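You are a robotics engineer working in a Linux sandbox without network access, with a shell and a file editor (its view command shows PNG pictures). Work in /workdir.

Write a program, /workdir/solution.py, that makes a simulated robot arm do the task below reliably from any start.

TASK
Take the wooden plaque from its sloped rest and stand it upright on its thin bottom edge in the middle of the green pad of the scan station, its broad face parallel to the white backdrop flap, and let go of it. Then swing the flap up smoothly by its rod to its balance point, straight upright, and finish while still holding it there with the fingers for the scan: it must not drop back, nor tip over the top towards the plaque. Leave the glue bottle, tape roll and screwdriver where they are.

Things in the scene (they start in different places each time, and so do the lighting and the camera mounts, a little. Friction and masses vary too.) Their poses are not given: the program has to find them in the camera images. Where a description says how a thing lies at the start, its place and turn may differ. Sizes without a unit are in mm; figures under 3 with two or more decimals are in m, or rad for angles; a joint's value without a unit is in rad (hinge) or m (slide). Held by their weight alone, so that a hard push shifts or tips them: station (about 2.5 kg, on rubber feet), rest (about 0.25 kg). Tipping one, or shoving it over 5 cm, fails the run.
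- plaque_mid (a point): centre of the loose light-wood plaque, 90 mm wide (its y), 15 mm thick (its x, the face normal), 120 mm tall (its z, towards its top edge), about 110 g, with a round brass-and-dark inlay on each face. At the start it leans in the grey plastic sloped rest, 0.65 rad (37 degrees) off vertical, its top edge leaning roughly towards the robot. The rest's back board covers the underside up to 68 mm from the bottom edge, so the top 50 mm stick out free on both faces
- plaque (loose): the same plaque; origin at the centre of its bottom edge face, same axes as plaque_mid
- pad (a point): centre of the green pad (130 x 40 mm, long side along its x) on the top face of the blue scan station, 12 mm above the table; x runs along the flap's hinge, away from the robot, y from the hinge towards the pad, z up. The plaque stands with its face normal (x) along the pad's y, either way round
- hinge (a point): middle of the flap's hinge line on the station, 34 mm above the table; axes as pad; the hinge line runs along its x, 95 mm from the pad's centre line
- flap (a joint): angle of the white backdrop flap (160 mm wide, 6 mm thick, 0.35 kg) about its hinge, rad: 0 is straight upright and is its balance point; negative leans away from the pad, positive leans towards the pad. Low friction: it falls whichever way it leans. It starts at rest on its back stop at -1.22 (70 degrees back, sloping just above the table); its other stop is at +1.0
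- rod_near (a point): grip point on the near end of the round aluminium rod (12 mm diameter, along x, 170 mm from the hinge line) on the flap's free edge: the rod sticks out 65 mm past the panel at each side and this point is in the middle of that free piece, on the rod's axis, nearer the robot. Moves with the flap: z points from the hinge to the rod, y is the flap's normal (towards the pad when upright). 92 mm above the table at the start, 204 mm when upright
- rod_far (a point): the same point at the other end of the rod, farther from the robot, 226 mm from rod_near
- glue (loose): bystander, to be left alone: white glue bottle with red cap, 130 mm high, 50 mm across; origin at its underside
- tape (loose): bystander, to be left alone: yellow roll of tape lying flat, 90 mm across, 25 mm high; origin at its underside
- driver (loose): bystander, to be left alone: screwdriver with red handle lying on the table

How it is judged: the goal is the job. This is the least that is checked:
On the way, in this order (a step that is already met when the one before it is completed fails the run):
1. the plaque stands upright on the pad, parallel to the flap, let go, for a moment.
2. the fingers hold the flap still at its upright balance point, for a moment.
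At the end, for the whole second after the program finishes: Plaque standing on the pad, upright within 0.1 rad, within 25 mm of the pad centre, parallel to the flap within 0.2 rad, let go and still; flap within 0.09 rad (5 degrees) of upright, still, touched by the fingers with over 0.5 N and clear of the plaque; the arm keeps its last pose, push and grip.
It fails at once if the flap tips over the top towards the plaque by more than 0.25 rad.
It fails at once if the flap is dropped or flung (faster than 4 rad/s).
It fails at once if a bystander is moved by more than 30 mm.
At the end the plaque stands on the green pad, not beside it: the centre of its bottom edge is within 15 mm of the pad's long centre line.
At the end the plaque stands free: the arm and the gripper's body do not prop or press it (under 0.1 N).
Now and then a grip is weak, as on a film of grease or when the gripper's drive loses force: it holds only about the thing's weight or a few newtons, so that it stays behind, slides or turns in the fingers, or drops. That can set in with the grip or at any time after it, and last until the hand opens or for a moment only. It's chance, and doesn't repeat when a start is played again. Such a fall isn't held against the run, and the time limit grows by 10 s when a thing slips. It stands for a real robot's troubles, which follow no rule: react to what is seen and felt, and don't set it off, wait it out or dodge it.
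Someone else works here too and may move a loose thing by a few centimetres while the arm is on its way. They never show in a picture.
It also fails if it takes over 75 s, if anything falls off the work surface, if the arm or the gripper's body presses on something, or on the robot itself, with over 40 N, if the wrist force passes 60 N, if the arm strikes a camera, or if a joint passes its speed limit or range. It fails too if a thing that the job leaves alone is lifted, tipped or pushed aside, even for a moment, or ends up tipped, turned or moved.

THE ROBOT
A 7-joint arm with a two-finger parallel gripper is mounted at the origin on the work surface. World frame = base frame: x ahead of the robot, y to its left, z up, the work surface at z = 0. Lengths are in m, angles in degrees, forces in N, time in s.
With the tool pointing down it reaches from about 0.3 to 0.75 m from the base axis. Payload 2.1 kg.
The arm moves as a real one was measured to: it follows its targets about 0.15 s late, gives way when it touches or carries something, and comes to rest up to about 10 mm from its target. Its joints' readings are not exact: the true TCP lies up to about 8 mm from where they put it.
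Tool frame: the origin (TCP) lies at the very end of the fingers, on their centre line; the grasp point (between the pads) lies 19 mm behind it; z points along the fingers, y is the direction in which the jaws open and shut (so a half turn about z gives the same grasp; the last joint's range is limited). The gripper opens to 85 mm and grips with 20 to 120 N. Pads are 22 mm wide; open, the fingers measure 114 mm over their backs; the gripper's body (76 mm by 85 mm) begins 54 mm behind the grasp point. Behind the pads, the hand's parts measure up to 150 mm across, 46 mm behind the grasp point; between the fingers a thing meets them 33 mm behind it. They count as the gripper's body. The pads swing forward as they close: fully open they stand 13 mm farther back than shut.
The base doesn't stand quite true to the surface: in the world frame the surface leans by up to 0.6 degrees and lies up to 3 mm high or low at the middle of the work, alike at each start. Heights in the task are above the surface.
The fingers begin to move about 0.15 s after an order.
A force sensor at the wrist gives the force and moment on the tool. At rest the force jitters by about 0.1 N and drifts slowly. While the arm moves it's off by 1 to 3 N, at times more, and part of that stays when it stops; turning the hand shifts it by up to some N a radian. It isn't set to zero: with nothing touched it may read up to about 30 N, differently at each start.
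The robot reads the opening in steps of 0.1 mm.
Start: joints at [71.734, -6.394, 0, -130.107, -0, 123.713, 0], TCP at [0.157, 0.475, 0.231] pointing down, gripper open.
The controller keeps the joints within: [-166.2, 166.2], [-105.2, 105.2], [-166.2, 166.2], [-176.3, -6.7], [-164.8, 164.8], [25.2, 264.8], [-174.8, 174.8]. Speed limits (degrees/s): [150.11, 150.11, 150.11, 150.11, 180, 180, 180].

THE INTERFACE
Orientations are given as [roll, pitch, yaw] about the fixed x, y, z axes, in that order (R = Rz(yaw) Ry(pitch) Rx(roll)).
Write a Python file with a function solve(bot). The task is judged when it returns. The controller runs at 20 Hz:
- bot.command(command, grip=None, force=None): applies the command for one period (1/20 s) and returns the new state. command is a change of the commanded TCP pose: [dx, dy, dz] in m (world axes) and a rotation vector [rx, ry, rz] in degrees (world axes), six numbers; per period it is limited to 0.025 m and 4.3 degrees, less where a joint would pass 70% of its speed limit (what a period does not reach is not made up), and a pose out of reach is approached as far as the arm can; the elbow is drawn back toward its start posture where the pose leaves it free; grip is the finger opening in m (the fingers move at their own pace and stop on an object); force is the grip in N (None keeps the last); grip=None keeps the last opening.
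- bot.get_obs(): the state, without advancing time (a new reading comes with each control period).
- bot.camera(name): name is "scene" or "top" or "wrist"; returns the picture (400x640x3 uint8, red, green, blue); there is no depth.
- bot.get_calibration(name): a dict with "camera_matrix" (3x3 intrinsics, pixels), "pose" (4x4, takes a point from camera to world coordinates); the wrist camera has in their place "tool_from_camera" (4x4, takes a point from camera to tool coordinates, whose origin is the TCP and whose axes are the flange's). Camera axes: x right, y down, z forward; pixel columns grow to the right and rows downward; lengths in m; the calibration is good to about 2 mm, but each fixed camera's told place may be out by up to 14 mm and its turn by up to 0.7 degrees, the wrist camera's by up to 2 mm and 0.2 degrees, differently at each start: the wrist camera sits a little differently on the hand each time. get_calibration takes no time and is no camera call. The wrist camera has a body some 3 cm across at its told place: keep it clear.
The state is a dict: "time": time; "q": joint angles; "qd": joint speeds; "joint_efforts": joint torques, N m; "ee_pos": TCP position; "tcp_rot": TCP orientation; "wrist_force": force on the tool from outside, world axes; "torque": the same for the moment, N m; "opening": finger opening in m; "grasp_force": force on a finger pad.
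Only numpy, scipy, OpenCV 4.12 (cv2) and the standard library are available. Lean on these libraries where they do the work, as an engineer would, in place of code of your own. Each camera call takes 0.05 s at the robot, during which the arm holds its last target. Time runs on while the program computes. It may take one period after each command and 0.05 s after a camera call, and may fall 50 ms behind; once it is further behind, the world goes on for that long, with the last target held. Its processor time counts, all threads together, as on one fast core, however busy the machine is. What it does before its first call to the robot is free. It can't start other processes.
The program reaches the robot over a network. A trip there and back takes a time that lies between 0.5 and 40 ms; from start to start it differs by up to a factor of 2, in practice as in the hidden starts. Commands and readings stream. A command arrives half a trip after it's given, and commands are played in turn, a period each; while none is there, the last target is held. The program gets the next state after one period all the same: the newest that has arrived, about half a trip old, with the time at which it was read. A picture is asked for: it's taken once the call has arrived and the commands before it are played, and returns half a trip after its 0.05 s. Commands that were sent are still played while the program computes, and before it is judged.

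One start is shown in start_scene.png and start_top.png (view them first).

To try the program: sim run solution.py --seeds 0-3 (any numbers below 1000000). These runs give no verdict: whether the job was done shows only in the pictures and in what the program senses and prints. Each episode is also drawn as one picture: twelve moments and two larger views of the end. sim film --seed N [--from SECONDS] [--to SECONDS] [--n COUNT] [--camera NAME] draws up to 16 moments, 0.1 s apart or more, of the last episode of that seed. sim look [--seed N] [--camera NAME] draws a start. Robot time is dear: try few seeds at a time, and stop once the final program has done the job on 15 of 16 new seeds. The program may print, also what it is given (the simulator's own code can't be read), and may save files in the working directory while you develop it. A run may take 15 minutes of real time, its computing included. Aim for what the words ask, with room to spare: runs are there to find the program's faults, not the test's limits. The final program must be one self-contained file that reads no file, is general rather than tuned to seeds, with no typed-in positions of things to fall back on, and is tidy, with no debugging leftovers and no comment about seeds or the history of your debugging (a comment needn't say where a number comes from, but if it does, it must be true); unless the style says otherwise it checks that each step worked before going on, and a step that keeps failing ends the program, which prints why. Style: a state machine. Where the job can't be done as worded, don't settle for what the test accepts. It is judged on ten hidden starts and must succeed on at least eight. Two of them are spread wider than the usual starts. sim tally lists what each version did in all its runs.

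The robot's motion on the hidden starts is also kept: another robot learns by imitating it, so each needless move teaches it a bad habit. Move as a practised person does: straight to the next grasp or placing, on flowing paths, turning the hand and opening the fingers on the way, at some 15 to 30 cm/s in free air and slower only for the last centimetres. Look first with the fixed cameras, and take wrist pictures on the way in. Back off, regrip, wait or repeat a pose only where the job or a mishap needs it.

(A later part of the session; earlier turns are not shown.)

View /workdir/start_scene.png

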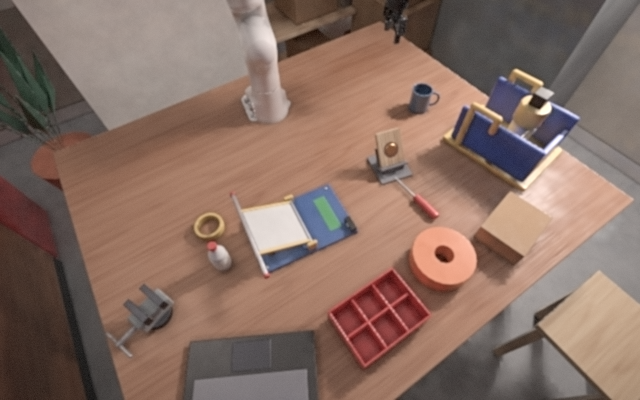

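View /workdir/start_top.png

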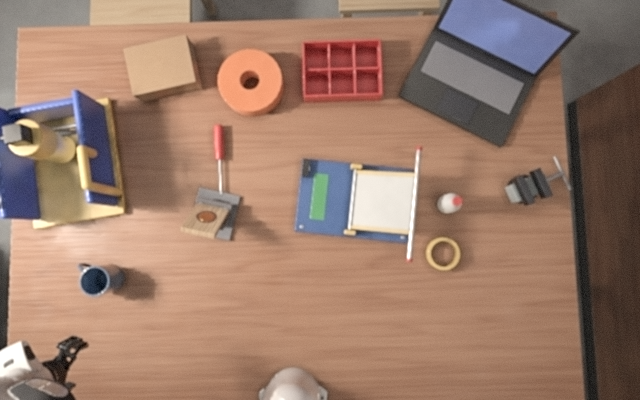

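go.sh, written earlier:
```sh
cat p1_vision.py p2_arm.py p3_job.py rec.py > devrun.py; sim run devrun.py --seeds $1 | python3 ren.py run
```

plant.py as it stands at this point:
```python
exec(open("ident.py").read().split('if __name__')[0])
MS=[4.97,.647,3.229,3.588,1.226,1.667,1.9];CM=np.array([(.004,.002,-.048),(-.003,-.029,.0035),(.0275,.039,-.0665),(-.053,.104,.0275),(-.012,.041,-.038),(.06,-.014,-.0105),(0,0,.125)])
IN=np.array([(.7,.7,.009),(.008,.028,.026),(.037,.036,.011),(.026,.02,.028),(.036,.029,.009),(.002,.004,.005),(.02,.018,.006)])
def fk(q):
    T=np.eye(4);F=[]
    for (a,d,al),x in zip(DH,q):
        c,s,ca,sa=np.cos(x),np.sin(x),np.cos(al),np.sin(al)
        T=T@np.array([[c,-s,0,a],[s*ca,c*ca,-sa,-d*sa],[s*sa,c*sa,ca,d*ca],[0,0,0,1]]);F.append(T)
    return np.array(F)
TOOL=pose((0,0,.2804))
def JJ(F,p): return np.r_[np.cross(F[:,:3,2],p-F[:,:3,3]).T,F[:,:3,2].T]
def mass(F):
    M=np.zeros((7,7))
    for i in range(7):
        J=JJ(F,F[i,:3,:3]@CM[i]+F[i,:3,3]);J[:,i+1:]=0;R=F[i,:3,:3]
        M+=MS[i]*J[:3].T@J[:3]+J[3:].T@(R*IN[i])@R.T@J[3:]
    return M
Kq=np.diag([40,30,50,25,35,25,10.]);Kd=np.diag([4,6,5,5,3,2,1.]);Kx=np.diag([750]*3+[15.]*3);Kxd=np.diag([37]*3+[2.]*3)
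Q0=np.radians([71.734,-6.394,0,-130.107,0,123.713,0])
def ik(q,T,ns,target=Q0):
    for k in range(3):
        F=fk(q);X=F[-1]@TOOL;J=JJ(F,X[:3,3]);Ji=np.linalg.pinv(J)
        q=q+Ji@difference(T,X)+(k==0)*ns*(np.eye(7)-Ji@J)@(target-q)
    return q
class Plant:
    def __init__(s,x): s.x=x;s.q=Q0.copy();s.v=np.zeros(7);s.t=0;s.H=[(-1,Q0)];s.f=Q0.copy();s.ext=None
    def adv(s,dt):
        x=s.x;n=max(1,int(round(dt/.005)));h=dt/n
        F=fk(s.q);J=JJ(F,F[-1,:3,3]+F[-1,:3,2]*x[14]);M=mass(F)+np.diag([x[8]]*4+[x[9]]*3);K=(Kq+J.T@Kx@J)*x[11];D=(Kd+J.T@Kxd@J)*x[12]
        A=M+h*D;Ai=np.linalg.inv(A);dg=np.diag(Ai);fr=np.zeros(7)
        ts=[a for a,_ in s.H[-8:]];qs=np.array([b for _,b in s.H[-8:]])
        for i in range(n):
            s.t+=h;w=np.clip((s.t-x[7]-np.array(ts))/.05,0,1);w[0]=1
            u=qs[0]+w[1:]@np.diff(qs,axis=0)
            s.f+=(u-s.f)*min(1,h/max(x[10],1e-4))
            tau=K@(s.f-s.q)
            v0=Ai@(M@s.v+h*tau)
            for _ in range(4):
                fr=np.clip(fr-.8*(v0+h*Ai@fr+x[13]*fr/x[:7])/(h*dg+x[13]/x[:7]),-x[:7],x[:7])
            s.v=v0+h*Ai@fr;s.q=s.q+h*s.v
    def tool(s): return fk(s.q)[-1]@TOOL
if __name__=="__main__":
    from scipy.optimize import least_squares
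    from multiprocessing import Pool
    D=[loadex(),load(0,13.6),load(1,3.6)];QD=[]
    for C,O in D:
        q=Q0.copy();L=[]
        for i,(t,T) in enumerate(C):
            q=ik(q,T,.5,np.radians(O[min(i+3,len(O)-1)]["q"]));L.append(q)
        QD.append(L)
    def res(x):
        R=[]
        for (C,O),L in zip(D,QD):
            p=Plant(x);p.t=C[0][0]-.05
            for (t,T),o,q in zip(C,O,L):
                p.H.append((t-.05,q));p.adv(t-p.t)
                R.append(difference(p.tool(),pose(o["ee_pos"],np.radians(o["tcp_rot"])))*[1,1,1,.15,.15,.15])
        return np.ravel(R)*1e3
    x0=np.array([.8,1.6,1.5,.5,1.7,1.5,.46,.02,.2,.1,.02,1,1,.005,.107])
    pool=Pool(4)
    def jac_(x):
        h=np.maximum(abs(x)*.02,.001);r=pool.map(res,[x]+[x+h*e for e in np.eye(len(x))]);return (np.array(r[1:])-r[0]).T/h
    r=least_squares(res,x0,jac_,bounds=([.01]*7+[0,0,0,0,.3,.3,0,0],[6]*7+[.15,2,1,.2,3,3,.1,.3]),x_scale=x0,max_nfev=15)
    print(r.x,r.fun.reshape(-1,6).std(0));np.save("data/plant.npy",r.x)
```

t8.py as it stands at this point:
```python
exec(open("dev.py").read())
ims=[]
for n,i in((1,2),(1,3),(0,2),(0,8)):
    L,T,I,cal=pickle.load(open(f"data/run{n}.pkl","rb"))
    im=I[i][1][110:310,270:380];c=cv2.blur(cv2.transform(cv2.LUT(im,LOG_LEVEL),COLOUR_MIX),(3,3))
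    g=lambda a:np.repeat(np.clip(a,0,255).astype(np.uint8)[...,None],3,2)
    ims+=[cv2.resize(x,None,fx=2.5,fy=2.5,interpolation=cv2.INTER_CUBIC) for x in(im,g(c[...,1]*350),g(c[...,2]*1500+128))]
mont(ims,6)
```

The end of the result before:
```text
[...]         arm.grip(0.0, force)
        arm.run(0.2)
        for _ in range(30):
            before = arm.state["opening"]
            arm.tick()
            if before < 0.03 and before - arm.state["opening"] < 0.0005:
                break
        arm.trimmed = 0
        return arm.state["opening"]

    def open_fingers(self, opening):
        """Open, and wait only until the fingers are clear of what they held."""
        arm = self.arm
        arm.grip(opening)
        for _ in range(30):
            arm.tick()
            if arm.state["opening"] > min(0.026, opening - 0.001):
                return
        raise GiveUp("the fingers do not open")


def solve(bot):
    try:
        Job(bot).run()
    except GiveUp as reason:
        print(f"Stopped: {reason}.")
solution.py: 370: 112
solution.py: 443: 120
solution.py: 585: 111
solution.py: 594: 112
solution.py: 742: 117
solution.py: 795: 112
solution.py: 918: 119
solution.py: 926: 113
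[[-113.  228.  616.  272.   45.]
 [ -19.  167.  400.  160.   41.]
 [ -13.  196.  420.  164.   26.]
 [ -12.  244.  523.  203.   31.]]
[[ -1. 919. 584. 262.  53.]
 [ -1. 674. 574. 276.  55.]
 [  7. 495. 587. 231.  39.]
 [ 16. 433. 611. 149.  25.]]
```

```bash
cd /workdir; cat > t15.py <<'E'
exec(open('plant.py').read().split('\nif __name__')[0])
np.set_printoptions(precision=0,suppress=True)
for n in range(4,32):
    L,T,I,cal=pickle.load(open(f"data/run{n}.pkl","rb"));X=[x for x in L if x[0]=="plaque"][0][4];t1=[x[6] for x in L if x[0]=="held"][0]
    Q=np.array([o["q"] for *_,o in T]);t=np.array([o["time"] for *_,o in T]);V=np.array([o["qd"] for *_,o in T]);k=np.searchsorted(t,t1-.6)
    q=Q0.copy();e={}
    for ns in (0,.03,.1):
        q=Q0.copy()
        for *_,o in T[:k+1]: q=ik(q,pose(o["ee_pos"],np.radians(o["tcp_rot"])),ns)
        e[ns]=round(float(np.abs(np.degrees(q)-Q[k]).max()))
    print(n,X[:2,3]*1e3,"yaw %.2f rel %.2f"%(heading(X),heading(X)-np.arctan2(X[1,3],X[0,3])),Q[k],"vmax",abs(V).max(0),e)
E
python3 t15.py
```

```text
4 [494. 325.] yaw -0.20 rel -0.78 [  50.   10.   -7. -138.  -76.  151.   33.] vmax [30. 29. 19. 39. 70. 26. 30.] {0: 3, 0.03: 8, 0.1: 11}
5 [450. 233.] yaw -0.29 rel -0.77 [  41.   -0.   -1. -151.  -80.  149.   39.] vmax [29. 42. 27. 48. 67. 48. 58.] {0: 5, 0.03: 10, 0.1: 14}
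6 [560. 254.] yaw -0.10 rel -0.52 [  35.   10.   -7. -137.  -91.  161.   29.] vmax [34. 31. 20. 43. 70. 36. 32.] {0: 7, 0.03: 12, 0.1: 15}
7 [452. 273.] yaw 0.23 rel -0.31 [  30.   -1.    0. -151. -120.  168.   45.] vmax [ 60.  40.  23.  48. 102.  54.  68.] {0: 4, 0.03: 17, 0.1: 22}
8 [585. 342.] yaw -0.08 rel -0.60 [  47.   19.  -13. -126.  -75.  162.   20.] vmax [26. 29. 12. 22. 64. 29. 31.] {0: 4, 0.03: 9, 0.1: 14}
9 [540. 361.] yaw 0.28 rel -0.31 [  33.   15.   -2. -130. -104.  172.   27.] vmax [33. 32. 15. 36. 80. 50. 46.] {0: 12, 0.03: 11, 0.1: 8}
10 [472. 263.] yaw 0.25 rel -0.26 [  30.    1.   -3. -148. -125.  169.   47.] vmax [ 62.  40.  21.  47. 114.  55.  76.] {0: 6, 0.03: 16, 0.1: 18}
11 [481. 208.] yaw -0.22 rel -0.63 [  33.    0.   -1. -150.  -90.  154.   38.] vmax [34. 40. 31. 48. 63. 46. 56.] {0: 6, 0.03: 12, 0.1: 17}
12 [563. 249.] yaw -0.24 rel -0.66 [  40.   12.  -10. -136.  -81.  158.   28.] vmax [23. 29. 13. 28. 60. 25. 27.] {0: 6, 0.03: 11, 0.1: 14}
13 [480. 270.] yaw -0.32 rel -0.83 [  47.    6.   -5. -142.  -73.  148.   34.] vmax [26. 28. 21. 37. 63. 26. 30.] {0: 4, 0.03: 8, 0.1: 11}
14 [487. 221.] yaw 0.15 rel -0.28 [  26.    1.   -3. -148. -125.  169.   46.] vmax [50. 40. 30. 39. 75. 49. 76.] {0: 6, 0.03: 20, 0.1: 21}
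15 [555. 248.] yaw -0.05 rel -0.47 [  33.   10.   -6. -138.  -93.  163.   30.] vmax [33. 32. 13. 37. 68. 69. 36.] {0: 8, 0.03: 13, 0.1: 15}
16 [520. 302.] yaw 0.24 rel -0.28 [  26.    9.    2. -138. -112.  172.   34.] vmax [46. 35. 15. 34. 79. 51. 62.] {0: 11, 0.03: 14, 0.1: 13}
17 [524. 316.] yaw 0.09 rel -0.46 [  38.   10.   -5. -138.  -96.  164.   31.] vmax [35. 32. 13. 32. 79. 37. 36.] {0: 7, 0.03: 11, 0.1: 13}
18 [482. 222.] yaw 0.09 rel -0.34 [  28.   -2.   -2. -152. -110.  166.   39.] vmax [47. 39. 19. 37. 72. 41. 62.] {0: 6, 0.03: 17, 0.1: 22}
19 [517. 224.] yaw 0.04 rel -0.37 [  25.    5.   -1. -144. -112.  167.   40.] vmax [45. 35. 13. 35. 73. 40. 59.] {0: 10, 0.03: 16, 0.1: 18}
20 [481. 274.] yaw 0.33 rel -0.19 [  26.    4.    1. -143. -138.  174.   55.] vmax [61. 35. 24. 41. 99. 57. 78.] {0: 10, 0.03: 14, 0.1: 10}
21 [448. 207.] yaw -0.25 rel -0.68 [  35.   -4.   -0. -155.  -87.  153.   39.] vmax [29. 35. 26. 34. 60. 28. 38.] {0: 6, 0.03: 11, 0.1: 16}
22 [479. 263.] yaw 0.23 rel -0.27 [  27.    3.   -0. -145. -129.  171.   50.] vmax [51. 37. 32. 40. 84. 52. 73.] {0: 8, 0.03: 15, 0.1: 15}
23 [551. 361.] yaw -0.18 rel -0.76 [  53.   18.  -12. -126.  -69.  154.   23.] vmax [26. 30. 12. 38. 58. 24. 23.] {0: 2, 0.03: 7, 0.1: 11}
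24 [486. 363.] yaw -0.27 rel -0.92 [  58.   14.   -9. -131.  -65.  146.   30.] vmax [26. 27. 20. 15. 70. 33. 33.] {0: 1, 0.03: 4, 0.1: 8}
25 [486. 231.] yaw 0.21 rel -0.23 [  26.    1.   -3. -148. -124.  171.   44.] vmax [55. 38. 20. 42. 83. 50. 80.] {0: 6, 0.03: 16, 0.1: 21}
26 [484. 184.] yaw -0.20 rel -0.56 [  30.   -1.   -2. -152.  -95.  157.   39.] vmax [35. 36. 34. 33. 57. 37. 44.] {0: 6, 0.03: 13, 0.1: 18}
27 [539. 329.] yaw -0.20 rel -0.75 [  50.   15.  -10. -131.  -74.  154.   27.] vmax [25. 27. 16. 23. 62. 27. 29.] {0: 3, 0.03: 8, 0.1: 11}
28 [491. 241.] yaw 0.31 rel -0.15 [  28.    3.   -5. -143. -149.  174.   64.] vmax [ 73.  34.  23.  41. 122.  57.  91.] {0: 11, 0.03: 14, 0.1: 8}
29 [527. 286.] yaw -0.06 rel -0.56 [  39.    9.   -6. -139.  -90.  160.   31.] vmax [31. 32. 15. 28. 69. 32. 30.] {0: 6, 0.03: 10, 0.1: 14}
30 [557. 297.] yaw -0.23 rel -0.72 [  47.   14.   -9. -132.  -74.  153.   28.] vmax [22. 28. 23. 18. 58. 30. 33.] {0: 4, 0.03: 9, 0.1: 13}
31 [468. 361.] yaw -0.20 rel -0.86 [  56.   11.   -7. -136.  -70.  148.   33.] vmax [24. 26. 19. 22. 69. 31. 33.] {0: 1, 0.03: 5, 0.1: 8}
```

```bash
cd /workdir && cat solution.py
```

```bash
cd /workdir && cat wide.py plant.py t15.py go.sh; sim tally | tail -30
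```

```text
"""Stand the plaque on the scan station's pad, then raise the backdrop flap and hold it upright.

The job is a state machine (class Job).  Things are found by fitting their known edges to
the pictures: first in the fixed cameras, then in the wrist camera on the way in.  The hand
follows a sum of overlapping minimum-jerk strokes, so that corrections blend into the motion.
Poses are 4x4 matrices; lengths are in metres and angles in radians.
"""
import itertools
from collections import Counter, namedtuple

import cv2
import numpy as np
from numpy.lib.stride_tricks import sliding_window_view
from scipy.ndimage import gaussian_filter1d
from scipy.spatial.transform import Rotation

cv2.setNumThreads(1)

# Plaque frame: origin in the middle of the bottom edge, x the face normal, z towards the top.
THICK, WIDE, TALL = 0.015, 0.090, 0.120
INLAY_RADIUS = 0.026
LEAN = 0.65                     # of the plaque in its rest
LEDGE_HEIGHT = 0.032            # of the plaque's origin in its rest
# Station frame: origin in the middle of the pad, x along the hinge, y from hinge to pad.
PAD_HEIGHT = 0.012
HINGE = np.array([0.0, -0.095, 0.022])
FLAP_RADIUS, FLAP_STOP = 0.170, -1.22
ROD_GRIP_X, ROD_CAP_X = -0.113, 0.149
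UP = np.array([0.0, 0.0, 1.0])


# ---------------------------------------------------------------- geometry

def pose(xyz=(0, 0, 0), rpy=(0, 0, 0)):
    T = np.eye(4)
    T[:3, :3] = Rotation.from_euler("xyz", rpy).as_matrix()
    T[:3, 3] = xyz
    return T


def moved(T, delta):
    """T shifted by delta[:3] and turned about its own origin by delta[3:], in outer axes."""
    out = T.copy()
    out[:3, 3] += delta[:3]
    out[:3, :3] = cv2.Rodrigues(np.array(delta[3:], float))[0] @ T[:3, :3]
    return out


def shifted(T, offset):
    return moved(T, np.r_[offset, 0, 0, 0])


def difference(to, origin):
    """The delta for which moved(origin, delta) is `to`."""
    turn = Rotation.from_matrix(to[:3, :3] @ origin[:3, :3].T)
    return np.r_[to[:3, 3] - origin[:3, 3], turn.as_rotvec()]


def transform(T, points):
    return np.asarray(points) @ T[:3, :3].T + T[:3, 3]


def heading(T):
    """Turn of a frame about the vertical, taken from its (roughly level) y axis."""
    return np.arctan2(-T[0, 1], T[1, 1])


def top_edge(plaque):
    return transform(plaque, TALL * UP)


def rod_point(angle, x=ROD_GRIP_X):
    """A point of the rod's axis, in the station frame, at a flap angle."""
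    return HINGE + [x, FLAP_RADIUS * np.sin(angle), FLAP_RADIUS * np.cos(angle)]


# ---------------------------------------------------------------- edge models
# A colour is (log brightness, log red/blue, log green/magenta).  An edge's kind says
# how well the colours on its inner and outer side suit it.

def ramp(x, low, high):
    return np.clip((x - low) / (high - low), 0, 1)


def contrast(step, half):
    step = np.maximum(step, 0)
    return step / (step + half)


def is_wood(c):
    return ramp(c[..., 1], 0.10, 0.22) * ramp(c[..., 0], 3.9, 4.2)


def plaque_edge(inner, outer):
    d = inner - outer
    step = np.sqrt(0.5 * d[..., 0] ** 2 + 2 * d[..., 1] ** 2 + 30 * d[..., 2] ** 2)
    return is_wood(inner) * contrast(step, 0.15)


def inlay_edge(inner, outer):
    return is_wood(outer) * contrast(outer[..., 0] - inner[..., 0], 0.15)


def rest_edge(inner, outer):
    return contrast(outer[..., 1] - inner[..., 1], 0.15) * ramp(np.abs(inner[..., 1]), 0.3, 0.15)


def pad_edge(inner, outer):
    return contrast(inner[..., 2] - outer[..., 2], 0.15) * ramp(outer[..., 1], 0.05, -0.05)


def deck_edge(inner, outer):
    return contrast(outer[..., 1] - inner[..., 1], 0.3) * ramp(inner[..., 1], 0.05, -0.05) * is_wood(outer)


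# Short pieces of the outlines of flat faces: ends, a point of the face, its normal, kind.
Edges = namedtuple("Edges", "a b inside normal kind")
KINDS = (plaque_edge, inlay_edge, rest_edge, pad_edge, deck_edge)


def outline(corners, normal, kind, piece, least=1):
    corners = np.array(corners, float)
    rows = []
    for a, b in zip(corners, np.roll(corners, -1, axis=0)):
        cuts = np.linspace(a, b, max(least, int(np.ceil(np.linalg.norm(b - a) / piece))) + 1)
        rows += [(p, q, corners.mean(0), normal, KINDS.index(kind)) for p, q in zip(cuts, cuts[1:])]
    return rows


def level_rectangle(x0, x1, y0, y1, z=0.0):
    return [(x0, y0, z), (x1, y0, z), (x1, y1, z), (x0, y1, z)]


def plaque_outlines():
    half, middle = np.array([THICK, WIDE, TALL]) / 2, UP * TALL / 2
    rows = []
    for axis, side in itertools.product(range(3), (-1, 1)):
        normal, u, v = np.roll(np.eye(3), -axis, axis=0)
        corners = [middle + half * (side * normal + i * u + j * v)
                   for i, j in ((-1, -1), (1, -1), (1, 1), (-1, 1))]
        rows += outline(corners, side * normal, plaque_edge, 0.015 if axis else 0.025, least=3)
    for side in (-1, 1):
        ring = [(side * THICK / 2, INLAY_RADIUS * np.cos(a), TALL / 2 + INLAY_RADIUS * np.sin(a))
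                for a in np.linspace(0, 2 * np.pi, 16, endpoint=False)]
        rows += outline(ring, (side, 0, 0), inlay_edge, 0.02)
    return rows


def rest_outline():
    """The rest's base plate, in the frame of the plaque that leans in it."""
    upright = pose(rpy=(0, LEAN, 0))
    plate = transform(upright, level_rectangle(-0.077, 0.0545, -0.0615, 0.0615, -0.030))
    return outline(plate, upright[:3, 2], rest_edge, 0.016)


def model(rows):
    return Edges(*map(np.array, zip(*rows)))


def off_the_board(rows):
    """Without the pieces of the plaque's underside that the rest's back board hides."""
    return [row for row in rows if row[3][0] >= 0 or min(row[0][2], row[1][2]) > 0.068]


PLAQUE = model(plaque_outlines())
LEANING_PLAQUE = model(off_the_board(plaque_outlines()))
REST = model(rest_outline())
PLAQUE_AND_REST = model(off_the_board(plaque_outlines()) + rest_outline())
STATION = model(outline(level_rectangle(-0.065, 0.065, -0.02, 0.02), UP, pad_edge, 0.014)
                + outline(level_rectangle(-0.105, 0.105, -0.26, 0.06, -0.003), UP, deck_edge, 0.025))


# ---------------------------------------------------------------- pictures

LOG_LEVEL = np.log(np.arange(256, dtype=np.float32) + 16)
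COLOUR_MIX = np.array([[1 / 3, 1 / 3, 1 / 3], [1, 0, -1], [-0.5, 1, -0.5]], np.float32)

# How far forward (tool z) the hand reaches, by distance outward from a pad's face.
HAND_OUTLINE = ((0.0, 0.001, 0.012, 0.022, 0.06), (-0.075, 0.002, 0.002, -0.03, -0.05))


class View:
    """A picture with its camera's pose; `tool` and `opening` are given for the wrist camera."""

    def __init__(self, image, matrix, camera, tool=None, opening=None):
        self.colour = cv2.transform(cv2.LUT(image, LOG_LEVEL), COLOUR_MIX)
        self.matrix, self.camera, self.tool, self.opening = matrix, camera, tool, opening
        self.projection = matrix @ np.linalg.inv(camera)[:3]

    def project(self, points):
        h = points @ self.projection[:, :3].T + self.projection[:, 3]
        return h[..., :2] / np.maximum(h[..., 2:], 1e-3)

    def scale(self, point):
        """Pixels per metre at a point."""
        return self.matrix[0, 0] / np.linalg.norm(point - self.camera[:3, 3])

    def on_level(self, pixels, height):
        """Where the rays through pixels meet a level plane."""
        rays = np.insert(pixels, 2, 1, axis=-1) @ (self.camera[:3, :3] @ np.linalg.inv(self.matrix)).T
        return self.camera[:3, 3] + rays * (height - self.camera[2, 3]) / rays[..., 2:]

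    def sample(self, pixels):
        grid = pixels.reshape(len(pixels), -1, 2).astype(np.float32)
        colours = cv2.remap(self.colour, grid, None, cv2.INTER_LINEAR, borderMode=cv2.BORDER_REPLICATE)
        return colours.reshape(*pixels.shape[:-1], 3)

    def shows(self, points):
        """Which points are inside the picture and not behind the hand."""
        pixels = self.project(points)
        shown = ((pixels > 4) & (pixels < np.array(self.colour.shape[1::-1]) - 4)).all(-1)
        if self.tool is not None:
            to_tool = np.linalg.inv(self.tool)
            eye, ends = transform(to_tool, self.camera[:3, 3]), transform(to_tool, points)
            for x in (-0.012, 0.012):
                along = (x - eye[0]) / np.maximum(ends[:, 0] - eye[0], 1e-6)
                _, y, z = (eye + along[:, None] * (ends - eye)).T
                front = np.interp(np.abs(y) - self.opening / 2, *HAND_OUTLINE)
                shown &= (along > 1) | (z > front)
        return shown

    def blobs(self, mask, min_area):
        count, labels, stats, _ = cv2.connectedComponentsWithStats(mask.astype(np.uint8))
        for i in np.flatnonzero(stats[1:count, 4] >= min_area) + 1:
            x, y, w, h = stats[i, :4]
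            yield np.argwhere(labels[y:y + h, x:x + w] == i)[:, ::-1] + np.array([x, y], float)

    def visible_edges(self, edges, T):
        """Ends (world), outward picture normals and kinds of the edge pieces that can be seen."""
        a, b, inside = (transform(T, p) for p in edges[:3])
        middle = (a + b) / 2
        sight = self.camera[:3, 3] - middle
        facing = np.einsum("ij,ij->i", edges.normal @ T[:3, :3].T, sight) / np.linalg.norm(sight, axis=1)
        along = self.project(b) - self.project(a)
        length = np.linalg.norm(along, axis=1)
        normal = along[:, ::-1] * [1, -1] / np.maximum(length, 1e-6)[:, None]
        depth = np.einsum("ij,ij->i", normal, self.project(middle) - self.project(inside))
        keep = (facing > 0.1) & (length > 1) & (np.abs(depth) > 1.2) & self.shows(middle)
        return a[keep], b[keep], (normal * np.sign(depth)[:, None])[keep], edges.kind[keep]


def suitability(kinds, inner, outer):
    out = np.zeros(inner.shape[:-1], np.float32)
    for kind in np.unique(kinds):
        out[kinds == kind] = KINDS[kind](inner[kinds == kind], outer[kinds == kind])
    return out


def grid(*axes):
    return np.array(list(itertools.product(*axes)), float)


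def span(half, step):
    count = round(half / step)
    return np.arange(-count, count + 1) * step


def search(view, edges, guesses, shifts, step):
    """The best (score, pose) among the guessed poses, each tried at shifts `step` apart."""
    best = (0.0, guesses[0])
    for T in guesses:
        a, b, normal, kinds = view.visible_edges(edges, T)
        if len(a) < 8:
            continue
        gap = max(1.5, 0.6 * step * view.scale(a.mean(0)))
        pixels = view.project((a + b)[:, None] / 2 + shifts)
        inner, outer = (view.sample(pixels + side * gap * normal[:, None]) for side in (-1, 1))
        scores = suitability(kinds, inner, outer).mean(0)
        if scores.max() > best[0]:
            best = (scores.max(), shifted(T, shifts[scores.argmax()]))
    return best


def search_level(view, edges, guess, reach, turn, step):
    """Coarse-to-fine search over level shifts and turns about the vertical."""
    for turn_step in (0.13, 0.065):
        guesses = [moved(guess, [0, 0, 0, 0, 0, a]) for a in span(turn, turn_step)]
        score, guess = search(view, edges, guesses, grid(span(reach, step), span(reach, step), [0]), step)
        reach, turn, step = 1.5 * step, min(turn, turn_step), step / 2
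    return score, guess


def find_edges(view, centre, along, normal, kinds, reach, window):
    """For each edge piece: pixels to the most suitable edge along its normal, and its strength.

    The colour on either side is averaged over `window` half-pixels, which fades thin wood grain.
    """
    across = np.arange(-2 * reach - window - 1, 2 * reach + window + 2) / 2
    pixels = (centre[:, None, None] + across[:, None, None] * normal[:, None, None]
              + np.linspace(-0.35, 0.35, 5)[:, None] * along[:, None, None])
    profile = view.sample(pixels).mean(2)
    side = sliding_window_view(profile, window, axis=1).mean(-1)
    response = suitability(kinds, side[:, :-window - 3], side[:, window + 3:])
    offsets = across[window + 1:-window - 1]
    peak = offsets[(response * np.exp(-0.5 * (offsets / reach) ** 2)).argmax(1)]
    strength = (response * (np.abs(offsets - peak[:, None]) <= 1)).max(1)
    rgb = np.exp(profile @ np.linalg.inv(COLOUR_MIX).T)
    gradient = ((rgb[:, 2:] - rgb[:, :-2]) ** 2).sum(2) + 1e-6
    for _ in range(2):
        mass = gradient * np.exp(-0.5 * ((across[1:-1] - peak[:, None]) / 1.3) ** 2)
        peak = mass @ across[1:-1] / mass.sum(1)
    return peak, strength


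def fit(view, edges, guess, spread, reaches=(6, 4, 3)):
    """Pull a pose onto the picture's edges; returns it and the share of edge pieces that agree.

    `spread` is how far the guess may be out in each of the six freedoms, along and about
    the world's axes; `reaches` is how many pixels to each side an edge is looked for, pass by pass.
    """
    basis = np.diag(spread)
    window = int(np.clip(0.006 * view.scale(guess[:3, 3]), 3, 9))
    x, agreeing = np.zeros(6), 0.0
    for reach in reaches:
        T = moved(guess, basis @ x)
        a, b, normal, kinds = view.visible_edges(edges, T)
        if len(a) < 8:
            return guess, 0.0
        middle = (a + b) / 2
        centre = view.project(middle)
        along = view.project(b) - view.project(a)
        found, strength = find_edges(view, centre, along, normal, kinds, reach, window)
        nudges = 1e-3 * (basis[:, None, :3] + np.cross(basis[:, None, 3:], middle - T[:3, 3]))
        slope = ((view.project(middle + nudges) - centre) * normal).sum(2).T / 1e-3
        step = np.zeros(6)
        for scale in (reach, reach / 2, 1.0, 0.7):
            weight = 4 * ramp(strength, 0.15, 0.5) / (1 + ((found - slope @ step) / scale) ** 2) ** 2
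            step = np.linalg.solve(slope.T @ (weight[:, None] * slope) + np.eye(6),
                                   slope.T @ (weight * found) - x)
        x += step
        agreeing = np.mean((strength > 0.25) & (np.abs(found - slope @ step) < 1.2))
    return moved(guess, basis @ x), agreeing


def find_station(view):
    """The station's pose from a fixed camera, starting from green patches; None if not seen."""
    best, best_share = None, 0.3
    for pixels in view.blobs(view.colour[..., 2] > 0.14, 80):
        centre, size, angle = cv2.minAreaRect(view.on_level(pixels, PAD_HEIGHT)[:, :2].astype(np.float32))
        if not (0.10 < max(size) < 0.16 and 0.025 < min(size) < 0.06):
            continue
        yaw = (np.radians(angle + 90 * (size[0] < size[1])) + np.pi / 2) % np.pi - np.pi / 2
        T, share = fit(view, STATION, pose((*centre, PAD_HEIGHT), (0, 0, yaw)),
                       [0.01, 0.01, 0.001, 0, 0, 0.1])
        if share > best_share:
            best, best_share = T, share
    return best


def find_plaque_in_rest(view):
    """The leaning plaque's pose from a fixed camera, starting from grey patches; None if not seen."""
    smooth = cv2.blur(view.colour, (3, 3))
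    grey = ((np.abs(smooth[..., 1]) < 0.17) & (np.abs(smooth[..., 2]) < 0.08)).astype(np.uint8)
    best = (0.3, None)
    for pixels in view.blobs(cv2.morphologyEx(grey, cv2.MORPH_OPEN, np.ones((4, 4))), 100):
        centre, size, _ = cv2.minAreaRect(view.on_level(pixels, 0.01)[:, :2].astype(np.float32))
< truncated lines 357-692 >
...         self.plaque = find_plaque_in_rest(view)
            if self.station is not None and self.plaque is not None:
                return self.reach_plaque
        return self.retry("the fixed cameras do not show both station and plaque", self.survey)

    def reach_plaque(self):
        arm = self.arm
        arm.grip(PLAQUE_OPENING)
        arm.trimmed = 1
        arm.go(self.plaque @ PLAQUE_GRASP @ STANDOFF)
        for time_left in (0.85, 0.0):
            arm.run(arm.remaining() - time_left)
            if self.sight_plaque():
                if not self.in_rest and self.plaque_placed():
                    return self.reach_rod
                arm.steer(self.plaque @ PLAQUE_GRASP @ STANDOFF)
                arm.run(arm.remaining() - 0.55)
                return self.straddle_plaque
        return self.retry("the wrist camera does not show the plaque", self.find_plaque)

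    def straddle_plaque(self):
        arm = self.arm
        arm.go(self.plaque @ PLAQUE_GRASP, 1.3)
        for pause in (0.25, 0.2):
            arm.run(pause)
            before = self.plaque
            seen = self.sight_plaque(close=True)
            shift = top_edge(np.linalg.inv(before) @ self.plaque) - TALL * UP
            if not seen or (np.abs(shift) > [0.010, 0.020, 0.020]).any():
                arm.halt()
                return self.retry("the plaque is not where it was", self.reach_plaque)
            arm.steer(self.plaque @ PLAQUE_GRASP)
        arm.settle()
        return self.grip_plaque

    def grip_plaque(self):
        arm = self.arm
        if abs(self.close_fingers(PLAQUE_FORCE) - THICK) > 0.003:
            self.open_fingers(PLAQUE_OPENING)
            return self.retry("the fingers did not close on the plaque alone", self.reach_plaque)
        # The pads square the plaque up; only its errors in their plane remain.
        nominal = np.linalg.inv(PLAQUE_GRASP)
        error = difference(np.linalg.inv(arm.tool) @ self.plaque, nominal)
        self.watch = GripWatch(arm.view(), moved(nominal, error * [1, 0, 1, 0, 1, 0]))
        return self.lift

    def lift(self):
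        """Draw the plaque out along its own length, so that it stays seated if the grip fails."""
        arm = self.arm
        arm.trimmed = 1
        arm.go(shifted(arm.goal, self.plaque[:3, :3] @ ([0.008, 0, 0.075] if self.in_rest else [0, 0, 0.055])), 0.85)
        arm.run(0.3, until=self.grip_weak)
        if self.grip_weak() or self.watch.slipped(arm.view()):
            arm.halt()
            return self.retry("the plaque slips as it is lifted", self.regrip)
        return self.carry

    def carry(self):
        arm, watch = self.arm, self.watch
        arm.trimmed = 1
        drop = max((arm.goal @ watch.held)[2, 3] - self.station[2, 3] - HOVER, 0.0)
        crossing = arm.go(self.over_pad(HOVER + drop), pivot=watch.held)
        arm.go(self.over_pad(HOVER), 0.75 + 6 * drop, delay=max(crossing - 0.75, arm.remaining() - 0.75, 0.0))
        early = [arm.remaining() - 0.4] if arm.remaining() > 1.8 else []
        for time_left in early + [1.1, 0.7]:
            while arm.remaining() > time_left:
                arm.tick()
                if not self.plaque_gripped():
                    return self.plaque_dropped
                if self.grip_weak():
                    self.tighten()
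            view = arm.view()
            if watch.slipped(view):
                self.tighten()
            if time_left not in early:
                self.sight_station(view)
            correction = arm.steer(self.over_pad(HOVER), watch.held)
        if correction > 0.012:
            arm.run(0.35)
        return self.set_down

    def set_down(self):
        """Sink until the pad is felt, with a last look at it just before."""
        arm, watch = self.arm, self.watch
        arm.descend(HOVER + 0.03, 0.02)
        forces, checked = [], False
        while arm.remaining() > 0:
            arm.tick()
            if not self.plaque_gripped():
                return self.plaque_dropped
            self.plaque = arm.tool @ watch.held
            gap = self.plaque[2, 3] - self.station[2, 3]
            forces.append(arm.load()[2])
            if forces[-1] - np.median(forces[-10:]) > (2.5 if gap < 0.008 else 6.0):
                arm.stop_descent()
                return self.release
            if gap < -0.009:
                print("         the pad is not felt: the plaque gives way in the fingers")
                arm.stop_descent()
                return self.release
            if gap < 0.015 and not checked:
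                view, before, checked = arm.view(), self.station, True
                watch.slipped(view)
                if not self.sight_station(view) or np.linalg.norm(difference(self.station, before)[:2]) > 0.007:
                    arm.halt()
                    return self.retry("the pad is not where it was", self.carry)
                arm.trimmed = LEVEL_ONLY
        raise GiveUp("the plaque does not come to stand on the pad")

    def release(self):
        """Let go, rise clear, and check on the way up that the plaque stands where it should."""
        arm = self.arm
        self.watch, self.in_rest = None, False
        self.plaque = pose([*self.plaque[:2, 3], self.station[2, 3]], (0, 0, heading(self.plaque)))
        self.open_fingers(ROD_OPENING)
        arm.trimmed = 1
        arm.go(shifted(arm.goal, (top_edge(self.plaque)[2] + 0.03 - arm.goal[2, 3]) * UP), 0.7)
        arm.run(0.35)
        view = arm.view()
        self.sight_station(view)
        self.plaque, share = fit_plaque(view, self.plaque, False)
        if share < 0.45:
            return self.retry("the plaque is not seen standing", self.find_plaque)
        if not self.plaque_placed():
            return self.retry("the plaque stands off the pad's middle", self.reach_plaque)
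        return self.reach_rod

    # ---- the flap

    def reach_rod(self):
        arm = self.arm
        arm.trimmed = 1
        above = max(arm.goal[2, 3] - self.rod_grasp()[2, 3], 0.06)
        crossing = arm.go(shifted(self.rod_grasp(), above * UP))
        arm.go(self.rod_grasp(), 1.2, delay=max(crossing - 0.6, 0.4))
        for time_left, allowed in ((0.95, 0.06), (0.6, 0.012)):
            arm.run(arm.remaining() - time_left)
            before = self.rod_grasp()
            if not self.sight_rod() or np.linalg.norm(difference(self.rod_grasp(), before)[:3]) > allowed:
                arm.halt()
                return self.retry("the rod is not where it was", self.reach_rod)
            arm.steer(self.rod_grasp())
        arm.settle()
        return self.grip_rod

    def grip_rod(self):
        self.close_fingers(ROD_FORCE)
        if not self.rod_gripped():
            self.open_fingers(ROD_OPENING)
            return self.retry("the fingers did not close on the rod", self.reach_rod)
        if self.grip_weak():
            self.open_fingers(ROD_OPENING)
            return self.retry("the grip on the rod is weak", self.grip_rod)
        return self.swing

    def swing(self):
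        arm = self.arm
        self.turn_flap(FLAP_STOP, ROD_DRAG)
        while arm.remaining() > 0:
            arm.tick()
            if not self.rod_gripped():
                arm.halt()
                self.open_fingers(ROD_OPENING)
                return self.retry("the rod has left the fingers", self.reach_rod)
        arm.run(0.25)
        return self.hold

    def hold(self):
        arm = self.arm
        view = arm.view()
        if not self.rod_gripped():
            self.open_fingers(ROD_OPENING)
            return self.retry("the rod has left the fingers", self.reach_rod)
        self.sight_station(view)
        rod = transform(np.linalg.inv(self.station) @ arm.tool, -ROD_DEPTH * UP) - HINGE
        angle = np.arcsin(np.clip(rod[1] / FLAP_RADIUS, -1, 1))
        if abs(angle) > 0.04:
            self.turn_flap(angle, 0.0)
            arm.run(arm.remaining() + 0.25)
            return self.retry("the flap is not quite upright", self.hold)
        if self.grip_weak():
            self.open_fingers(0.019)    # the rod stays caged between the fingers
            self.close_fingers(ROD_FORCE)
            return self.retry("the grip on the rod is weak", self.hold)
        # Only the plaque's near end shows from here: enough for its place, not for its turn.
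        self.plaque = track_plaque(view, self.station @ ON_PAD, False, turn=0)
        if self.plaque is None:
            if find_upright_plaque(arm.view("top"), self.station @ ON_PAD, 0.04) is None:
                raise GiveUp("the flap is upright, but the plaque is no longer seen standing")
        elif not self.plaque_placed():
            return self.retry("the plaque stands off the pad's middle", self.lower_flap)
        print(f"Done: the plaque stands on the pad and the flap is held at {angle:+.3f} rad.")
        return None

    # ---- mishaps

    def regrip(self):
        """Take the plaque back until it is felt to be seated, let go, and grip it afresh."""
        arm, self.watch = self.arm, None
        arm.run(0.15)
        if self.plaque_gripped():
            seated, load = self.plaque @ PLAQUE_GRASP, arm.load()
            duration = PERIOD + 5 * np.sqrt(np.linalg.norm(difference(seated, arm.goal)[:3]))
            arm.run(arm.go(seated, duration) + LAG, until=lambda: np.linalg.norm(arm.load() - load) > 4)
            arm.halt(arm.tool)
        self.open_fingers(PLAQUE_OPENING)
        if not self.sight_plaque(close=True):
            return self.find_plaque
        arm.trimmed = 1
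        arm.go(self.plaque @ PLAQUE_GRASP)
        arm.settle()
        return self.grip_plaque

    def plaque_dropped(self):
        self.arm.halt()
        self.plaque = self.arm.tool @ self.watch.held
        return self.retry("the plaque has left the fingers", self.find_plaque)

    def find_plaque(self):
        """Look for a plaque that has got away, leaning in its rest or standing somewhere."""
        arm = self.arm
        self.watch = None
        self.open_fingers(PLAQUE_OPENING)
        arm.trimmed = 1
        arm.go(arm.goal @ pose((0, 0, -ramp(0.19 - arm.goal[2, 3], 0, 0.08) * 0.08)))
        arm.run(arm.remaining() + 0.2)
        near = pose([*self.plaque[:2, 3], self.station[2, 3] - PAD_HEIGHT / 2], (0, 0, heading(self.station @ ON_PAD)))
        for name in ("scene", "top"):
            view = arm.view(name)
            leaning = find_plaque_in_rest(view)
            found = find_upright_plaque(view, near, 0.1) if leaning is None else leaning
            if found is not None:
                self.plaque, self.in_rest = found, leaning is not None
                return self.reach_plaque
        raise GiveUp("the plaque is neither in its rest nor standing; lying flat it is too wide for the fingers")

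    def lower_flap(self):
        arm = self.arm
        self.turn_flap(0.0, FLAP_STOP)
        arm.run(arm.remaining() + 0.2)
        self.open_fingers(ROD_OPENING)
        arm.go(shifted(arm.goal, 0.1 * UP))
        arm.run(arm.remaining() - 0.2)
        return self.reach_plaque

    def back_off(self):
        arm = self.arm
        arm.guarded = False
        if self.interrupted in (self.swing, self.hold, self.lower_flap):
            arm.run(0.2)
            raise GiveUp("the flap is jammed")
        arm.run(arm.go(shifted(arm.goal, 0.02 * arm.load() / np.linalg.norm(arm.load()))) + LAG)
        arm.guarded = True
        if self.interrupted in (self.reach_rod, self.grip_rod):
            self.open_fingers(ROD_OPENING)
            return self.reach_rod
        return self.find_plaque if self.watch is None else self.carry

    # ---- looking

    def sight_plaque(self, close=False):
        plaque = track_plaque(self.arm.view(), self.plaque, self.in_rest, close)
        if plaque is not None:
            self.plaque = plaque
        return plaque is not None

    def sight_station(self, view):
        station = track_station(view, self.station, 0.054)
        if station is not None:
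            self.station = station
        return station is not None

    def sight_rod(self):
        """Place the station by the rod's near cap; only its turn is taken from its own edges."""
        view = self.arm.view()
        expected = transform(self.station, rod_point(FLAP_STOP, -ROD_CAP_X))
        cap = find_rod_cap(view, expected)
        if cap is None:
            return False
        seen = track_station(view, shifted(self.station, cap - expected), 0.006)
        turned = pose(rpy=(0, 0, heading(self.station if seen is None else seen)))
        self.station = pose(cap) @ turned @ pose(-rod_point(FLAP_STOP, -ROD_CAP_X))
        return True

    def plaque_placed(self):
        error = difference(np.linalg.inv(self.station) @ self.plaque, ON_PAD)
        return (np.abs(error) < [0.018, 0.011, 0.015, 0.09, 0.09, 0.15]).all()

    # ---- handling

    def over_pad(self, height):
        """The tool pose that holds the plaque upright, `height` above the middle of the pad."""
        return self.station @ pose(height * UP) @ ON_PAD @ np.linalg.inv(self.watch.held)

    def rod_grasp(self):
        return self.station @ pose(rod_point(FLAP_STOP) - ROD_DEPTH * UP, (np.pi, 0, 0))

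    def plaque_gripped(self):
        return self.arm.state["opening"] > THICK / 2

    def rod_gripped(self):
        return 0.007 < self.arm.state["opening"] < 0.035

    def grip_weak(self):
        return self.arm.state["grasp_force"] < WEAK_FORCE or self.arm.state["opening"] < 0.007

    def tighten(self):
        if self.arm.force < FULL_FORCE:
            print("         the plaque is slipping: gripping harder")
            self.arm.grip(0.0, FULL_FORCE)

    def turn_flap(self, start, end):
        """Lead the rod along its arc; the hand stays upright and the rod turns between the pads."""
        axes = self.station[:3, :3]

        def arc(T, share):
            return shifted(T, axes @ (rod_point(start + share * (end - start)) - rod_point(start)))

        self.arm.follow(arc, 0.5 + 1.4 * abs(end - start))

    def close_fingers(self, force):
        """Close until the fingers stop; returns their opening."""
        arm = self.arm
        arm.grip(0.0, force)
        arm.run(0.2)
        for _ in range(30):
            before = arm.state["opening"]
            arm.tick()
            if before < 0.03 and before - arm.state["opening"] < 0.0005:
                break
        arm.trimmed = 0
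        return arm.state["opening"]

    def open_fingers(self, opening):
        """Open, and wait only until the fingers are clear of what they held."""
        arm = self.arm
        arm.grip(opening)
        for _ in range(30):
            arm.tick()
            if arm.state["opening"] > min(0.026, opening - 0.001):
                return
        raise GiveUp("the fingers do not open")


def solve(bot):
    try:
        Job(bot).run()
    except GiveUp as reason:
        print(f"Stopped: {reason}.")
```

```text
exec(open('plant.py').read().split('\nif __name__')[0])
np.set_printoptions(precision=0,suppress=True)
G=pose((0,0,.081),(np.pi,0,np.pi/2));lo=np.array([-166,-105,-166,-176,-164,25,-174]);hi=np.array([166,105,166,-7,164,264,174])
rng=np.random.default_rng(0);out=[]
for k in range(150):
    P=pose((rng.uniform(.38,.65),rng.uniform(.14,.42),.035),(0,-.65,rng.uniform(-.55,.55)));S=pose((rng.uniform(.42,.68),rng.uniform(-.18,.12),.012),(0,0,rng.uniform(-.5,.5)))
    rod=lambda a,h:S@pose(rod_point(a)+UP*(h-.024),(np.pi,0,0))
    q=Q0.copy();T=fk(q)[-1]@TOOL;m=999;sp=0
    for X in [P@G@pose((0,0,-.094)),P@G,P@G@pose((0,0,-.075)),S@pose((0,0,.08),(0,0,-np.pi/2))@G,S@pose(rpy=(0,0,-np.pi/2))@G,rod(-1.22,.09),rod(-1.22,0),rod(0,0)]:
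        d=difference(X,T);n=int(max(stroke_time(d),.8)*20)
        for i in range(1,n+1):
            q2=ik(q,moved(T,d*minimum_jerk(i/n)),.03);sp=max(sp,(np.degrees(abs(q2-q))*20/([150]*4+[180]*3)).max());q=q2;g=np.degrees(q);m=min(m,(g-lo).min(),(hi-g).min())
        T=X
    out.append((m,sp*100,P[0,3]*1e3,P[1,3]*1e3,heading(P)*100))
out=np.array(out);print(out[out[:,0].argsort()[:4]]);print(out[(-out[:,1]).argsort()[:4]])
exec(open("ident.py").read().split('if __name__')[0])
MS=[4.97,.647,3.229,3.588,1.226,1.667,1.9];CM=np.array([(.004,.002,-.048),(-.003,-.029,.0035),(.0275,.039,-.0665),(-.053,.104,.0275),(-.012,.041,-.038),(.06,-.014,-.0105),(0,0,.125)])
IN=np.array([(.7,.7,.009),(.008,.028,.026),(.037,.036,.011),(.026,.02,.028),(.036,.029,.009),(.002,.004,.005),(.02,.018,.006)])
def fk(q):
    T=np.eye(4);F=[]
    for (a,d,al),x in zip(DH,q):
        c,s,ca,sa=np.cos(x),np.sin(x),np.cos(al),np.sin(al)
        T=T@np.array([[c,-s,0,a],[s*ca,c*ca,-sa,-d*sa],[s*sa,c*sa,ca,d*ca],[0,0,0,1]]);F.append(T)
    return np.array(F)
TOOL=pose((0,0,.2804))
def JJ(F,p): return np.r_[np.cross(F[:,:3,2],p-F[:,:3,3]).T,F[:,:3,2].T]
def mass(F):
    M=np.zeros((7,7))
    for i in range(7):
        J=JJ(F,F[i,:3,:3]@CM[i]+F[i,:3,3]);J[:,i+1:]=0;R=F[i,:3,:3]
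        M+=MS[i]*J[:3].T@J[:3]+J[3:].T@(R*IN[i])@R.T@J[3:]
    return M
Kq=np.diag([40,30,50,25,35,25,10.]);Kd=np.diag([4,6,5,5,3,2,1.]);Kx=np.diag([750]*3+[15.]*3);Kxd=np.diag([37]*3+[2.]*3)
Q0=np.radians([71.734,-6.394,0,-130.107,0,123.713,0])
def ik(q,T,ns,target=Q0):
    for k in range(3):
        F=fk(q);X=F[-1]@TOOL;J=JJ(F,X[:3,3]);Ji=np.linalg.pinv(J)
        q=q+Ji@difference(T,X)+(k==0)*ns*(np.eye(7)-Ji@J)@(target-q)
    return q
class Plant:
    def __init__(s,x): s.x=x;s.q=Q0.copy();s.v=np.zeros(7);s.t=0;s.H=[(-1,Q0)];s.f=Q0.copy();s.ext=None
    def adv(s,dt):
        x=s.x;n=max(1,int(round(dt/.005)));h=dt/n
        F=fk(s.q);J=JJ(F,F[-1,:3,3]+F[-1,:3,2]*x[14]);M=mass(F)+np.diag([x[8]]*4+[x[9]]*3);K=(Kq+J.T@Kx@J)*x[11];D=(Kd+J.T@Kxd@J)*x[12]
        A=M+h*D;Ai=np.linalg.inv(A);dg=np.diag(Ai);fr=np.zeros(7)
        ts=[a for a,_ in s.H[-8:]];qs=np.array([b for _,b in s.H[-8:]])
        for i in range(n):
            s.t+=h;w=np.clip((s.t-x[7]-np.array(ts))/.05,0,1);w[0]=1
            u=qs[0]+w[1:]@np.diff(qs,axis=0)
            s.f+=(u-s.f)*min(1,h/max(x[10],1e-4))
            tau=K@(s.f-s.q)
            v0=Ai@(M@s.v+h*tau)
            for _ in range(4):
                fr=np.clip(fr-.8*(v0+h*Ai@fr+x[13]*fr/x[:7])/(h*dg+x[13]/x[:7]),-x[:7],x[:7])
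            s.v=v0+h*Ai@fr;s.q=s.q+h*s.v
    def tool(s): return fk(s.q)[-1]@TOOL
if __name__=="__main__":
    from scipy.optimize import least_squares
    from multiprocessing import Pool
    D=[loadex(),load(0,13.6),load(1,3.6)];QD=[]
    for C,O in D:
        q=Q0.copy();L=[]
        for i,(t,T) in enumerate(C):
            q=ik(q,T,.5,np.radians(O[min(i+3,len(O)-1)]["q"]));L.append(q)
        QD.append(L)
    def res(x):
        R=[]
        for (C,O),L in zip(D,QD):
            p=Plant(x);p.t=C[0][0]-.05
            for (t,T),o,q in zip(C,O,L):
                p.H.append((t-.05,q));p.adv(t-p.t)
                R.append(difference(p.tool(),pose(o["ee_pos"],np.radians(o["tcp_rot"])))*[1,1,1,.15,.15,.15])
        return np.ravel(R)*1e3
    x0=np.array([.8,1.6,1.5,.5,1.7,1.5,.46,.02,.2,.1,.02,1,1,.005,.107])
    pool=Pool(4)
    def jac_(x):
        h=np.maximum(abs(x)*.02,.001);r=pool.map(res,[x]+[x+h*e for e in np.eye(len(x))]);return (np.array(r[1:])-r[0]).T/h
    r=least_squares(res,x0,jac_,bounds=([.01]*7+[0,0,0,0,.3,.3,0,0],[6]*7+[.15,2,1,.2,3,3,.1,.3]),x_scale=x0,max_nfev=15)
    print(r.x,r.fun.reshape(-1,6).std(0));np.save("data/plant.npy",r.x)
exec(open('plant.py').read().split('\nif __name__')[0])
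np.set_printoptions(precision=0,suppress=True)
for n in range(4,32):
    L,T,I,cal=pickle.load(open(f"data/run{n}.pkl","rb"));X=[x for x in L if x[0]=="plaque"][0][4];t1=[x[6] for x in L if x[0]=="held"][0]
    Q=np.array([o["q"] for *_,o in T]);t=np.array([o["time"] for *_,o in T]);V=np.array([o["qd"] for *_,o in T]);k=np.searchsorted(t,t1-.6)
    q=Q0.copy();e={}
    for ns in (0,.03,.1):
        q=Q0.copy()
        for *_,o in T[:k+1]: q=ik(q,pose(o["ee_pos"],np.radians(o["tcp_rot"])),ns)
        e[ns]=round(float(np.abs(np.degrees(q)-Q[k]).max()))
    print(n,X[:2,3]*1e3,"yaw %.2f rel %.2f"%(heading(X),heading(X)-np.arctan2(X[1,3],X[0,3])),Q[k],"vmax",abs(V).max(0),e)
cat p1_vision.py p2_arm.py p3_job.py rec.py > devrun.py; sim run devrun.py --seeds $1 | python3 ren.py run
versions 1-7: 49 runs
version 8, devinj.py: 1 runs, on seeds 24; peak wrist force 22 N, highest fall 0 mm, largest shift of a thing to be left alone 7 mm
version 9, devinj.py: 1 runs, on seeds 25; peak wrist force 7 N, highest fall 0 mm, largest shift of a thing to be left alone 0 mm
version 10, devinj.py: 1 runs, on seeds 26; peak wrist force 3 N, highest fall 22 mm, largest shift of a thing to be left alone 0 mm
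version 11, devinj.py: 1 runs, on seeds 27; peak wrist force 12 N, highest fall 0 mm, largest shift of a thing to be left alone 1 mm
version 12, devinj.py: 1 runs, on seeds 24; peak wrist force 29 N, highest fall 0 mm, largest shift of a thing to be left alone 19 mm
version 13, devinj.py: 1 runs, on seeds 25; peak wrist force 7 N, highest fall 0 mm, largest shift of a thing to be left alone 1 mm
version 14, devinj.py: 1 runs, on seeds 26; peak wrist force 10 N, highest fall 21 mm, largest shift of a thing to be left alone 0 mm
version 15, devinj.py: 1 runs, on seeds 28; peak wrist force 2 N, highest fall 57 mm, largest shift of a thing to be left alone 0 mm
version 16, devinj.py: 1 runs, on seeds 24; peak wrist force 9 N, highest fall 0 mm, largest shift of a thing to be left alone 0 mm
version 17, devinj.py: 1 runs, on seeds 29; peak wrist force 6 N, highest fall 0 mm, largest shift of a thing to be left alone 6 mm
version 18, devinj.py: 1 runs, on seeds 30; peak wrist force 5 N, highest fall 8 mm, largest shift of a thing to be left alone 1 mm
version 19, devinj.py: 1 runs, on seeds 31; peak wrist force 9 N, highest fall 0 mm, largest shift of a thing to be left alone 2 mm
The program as it stands hasn't run.
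```

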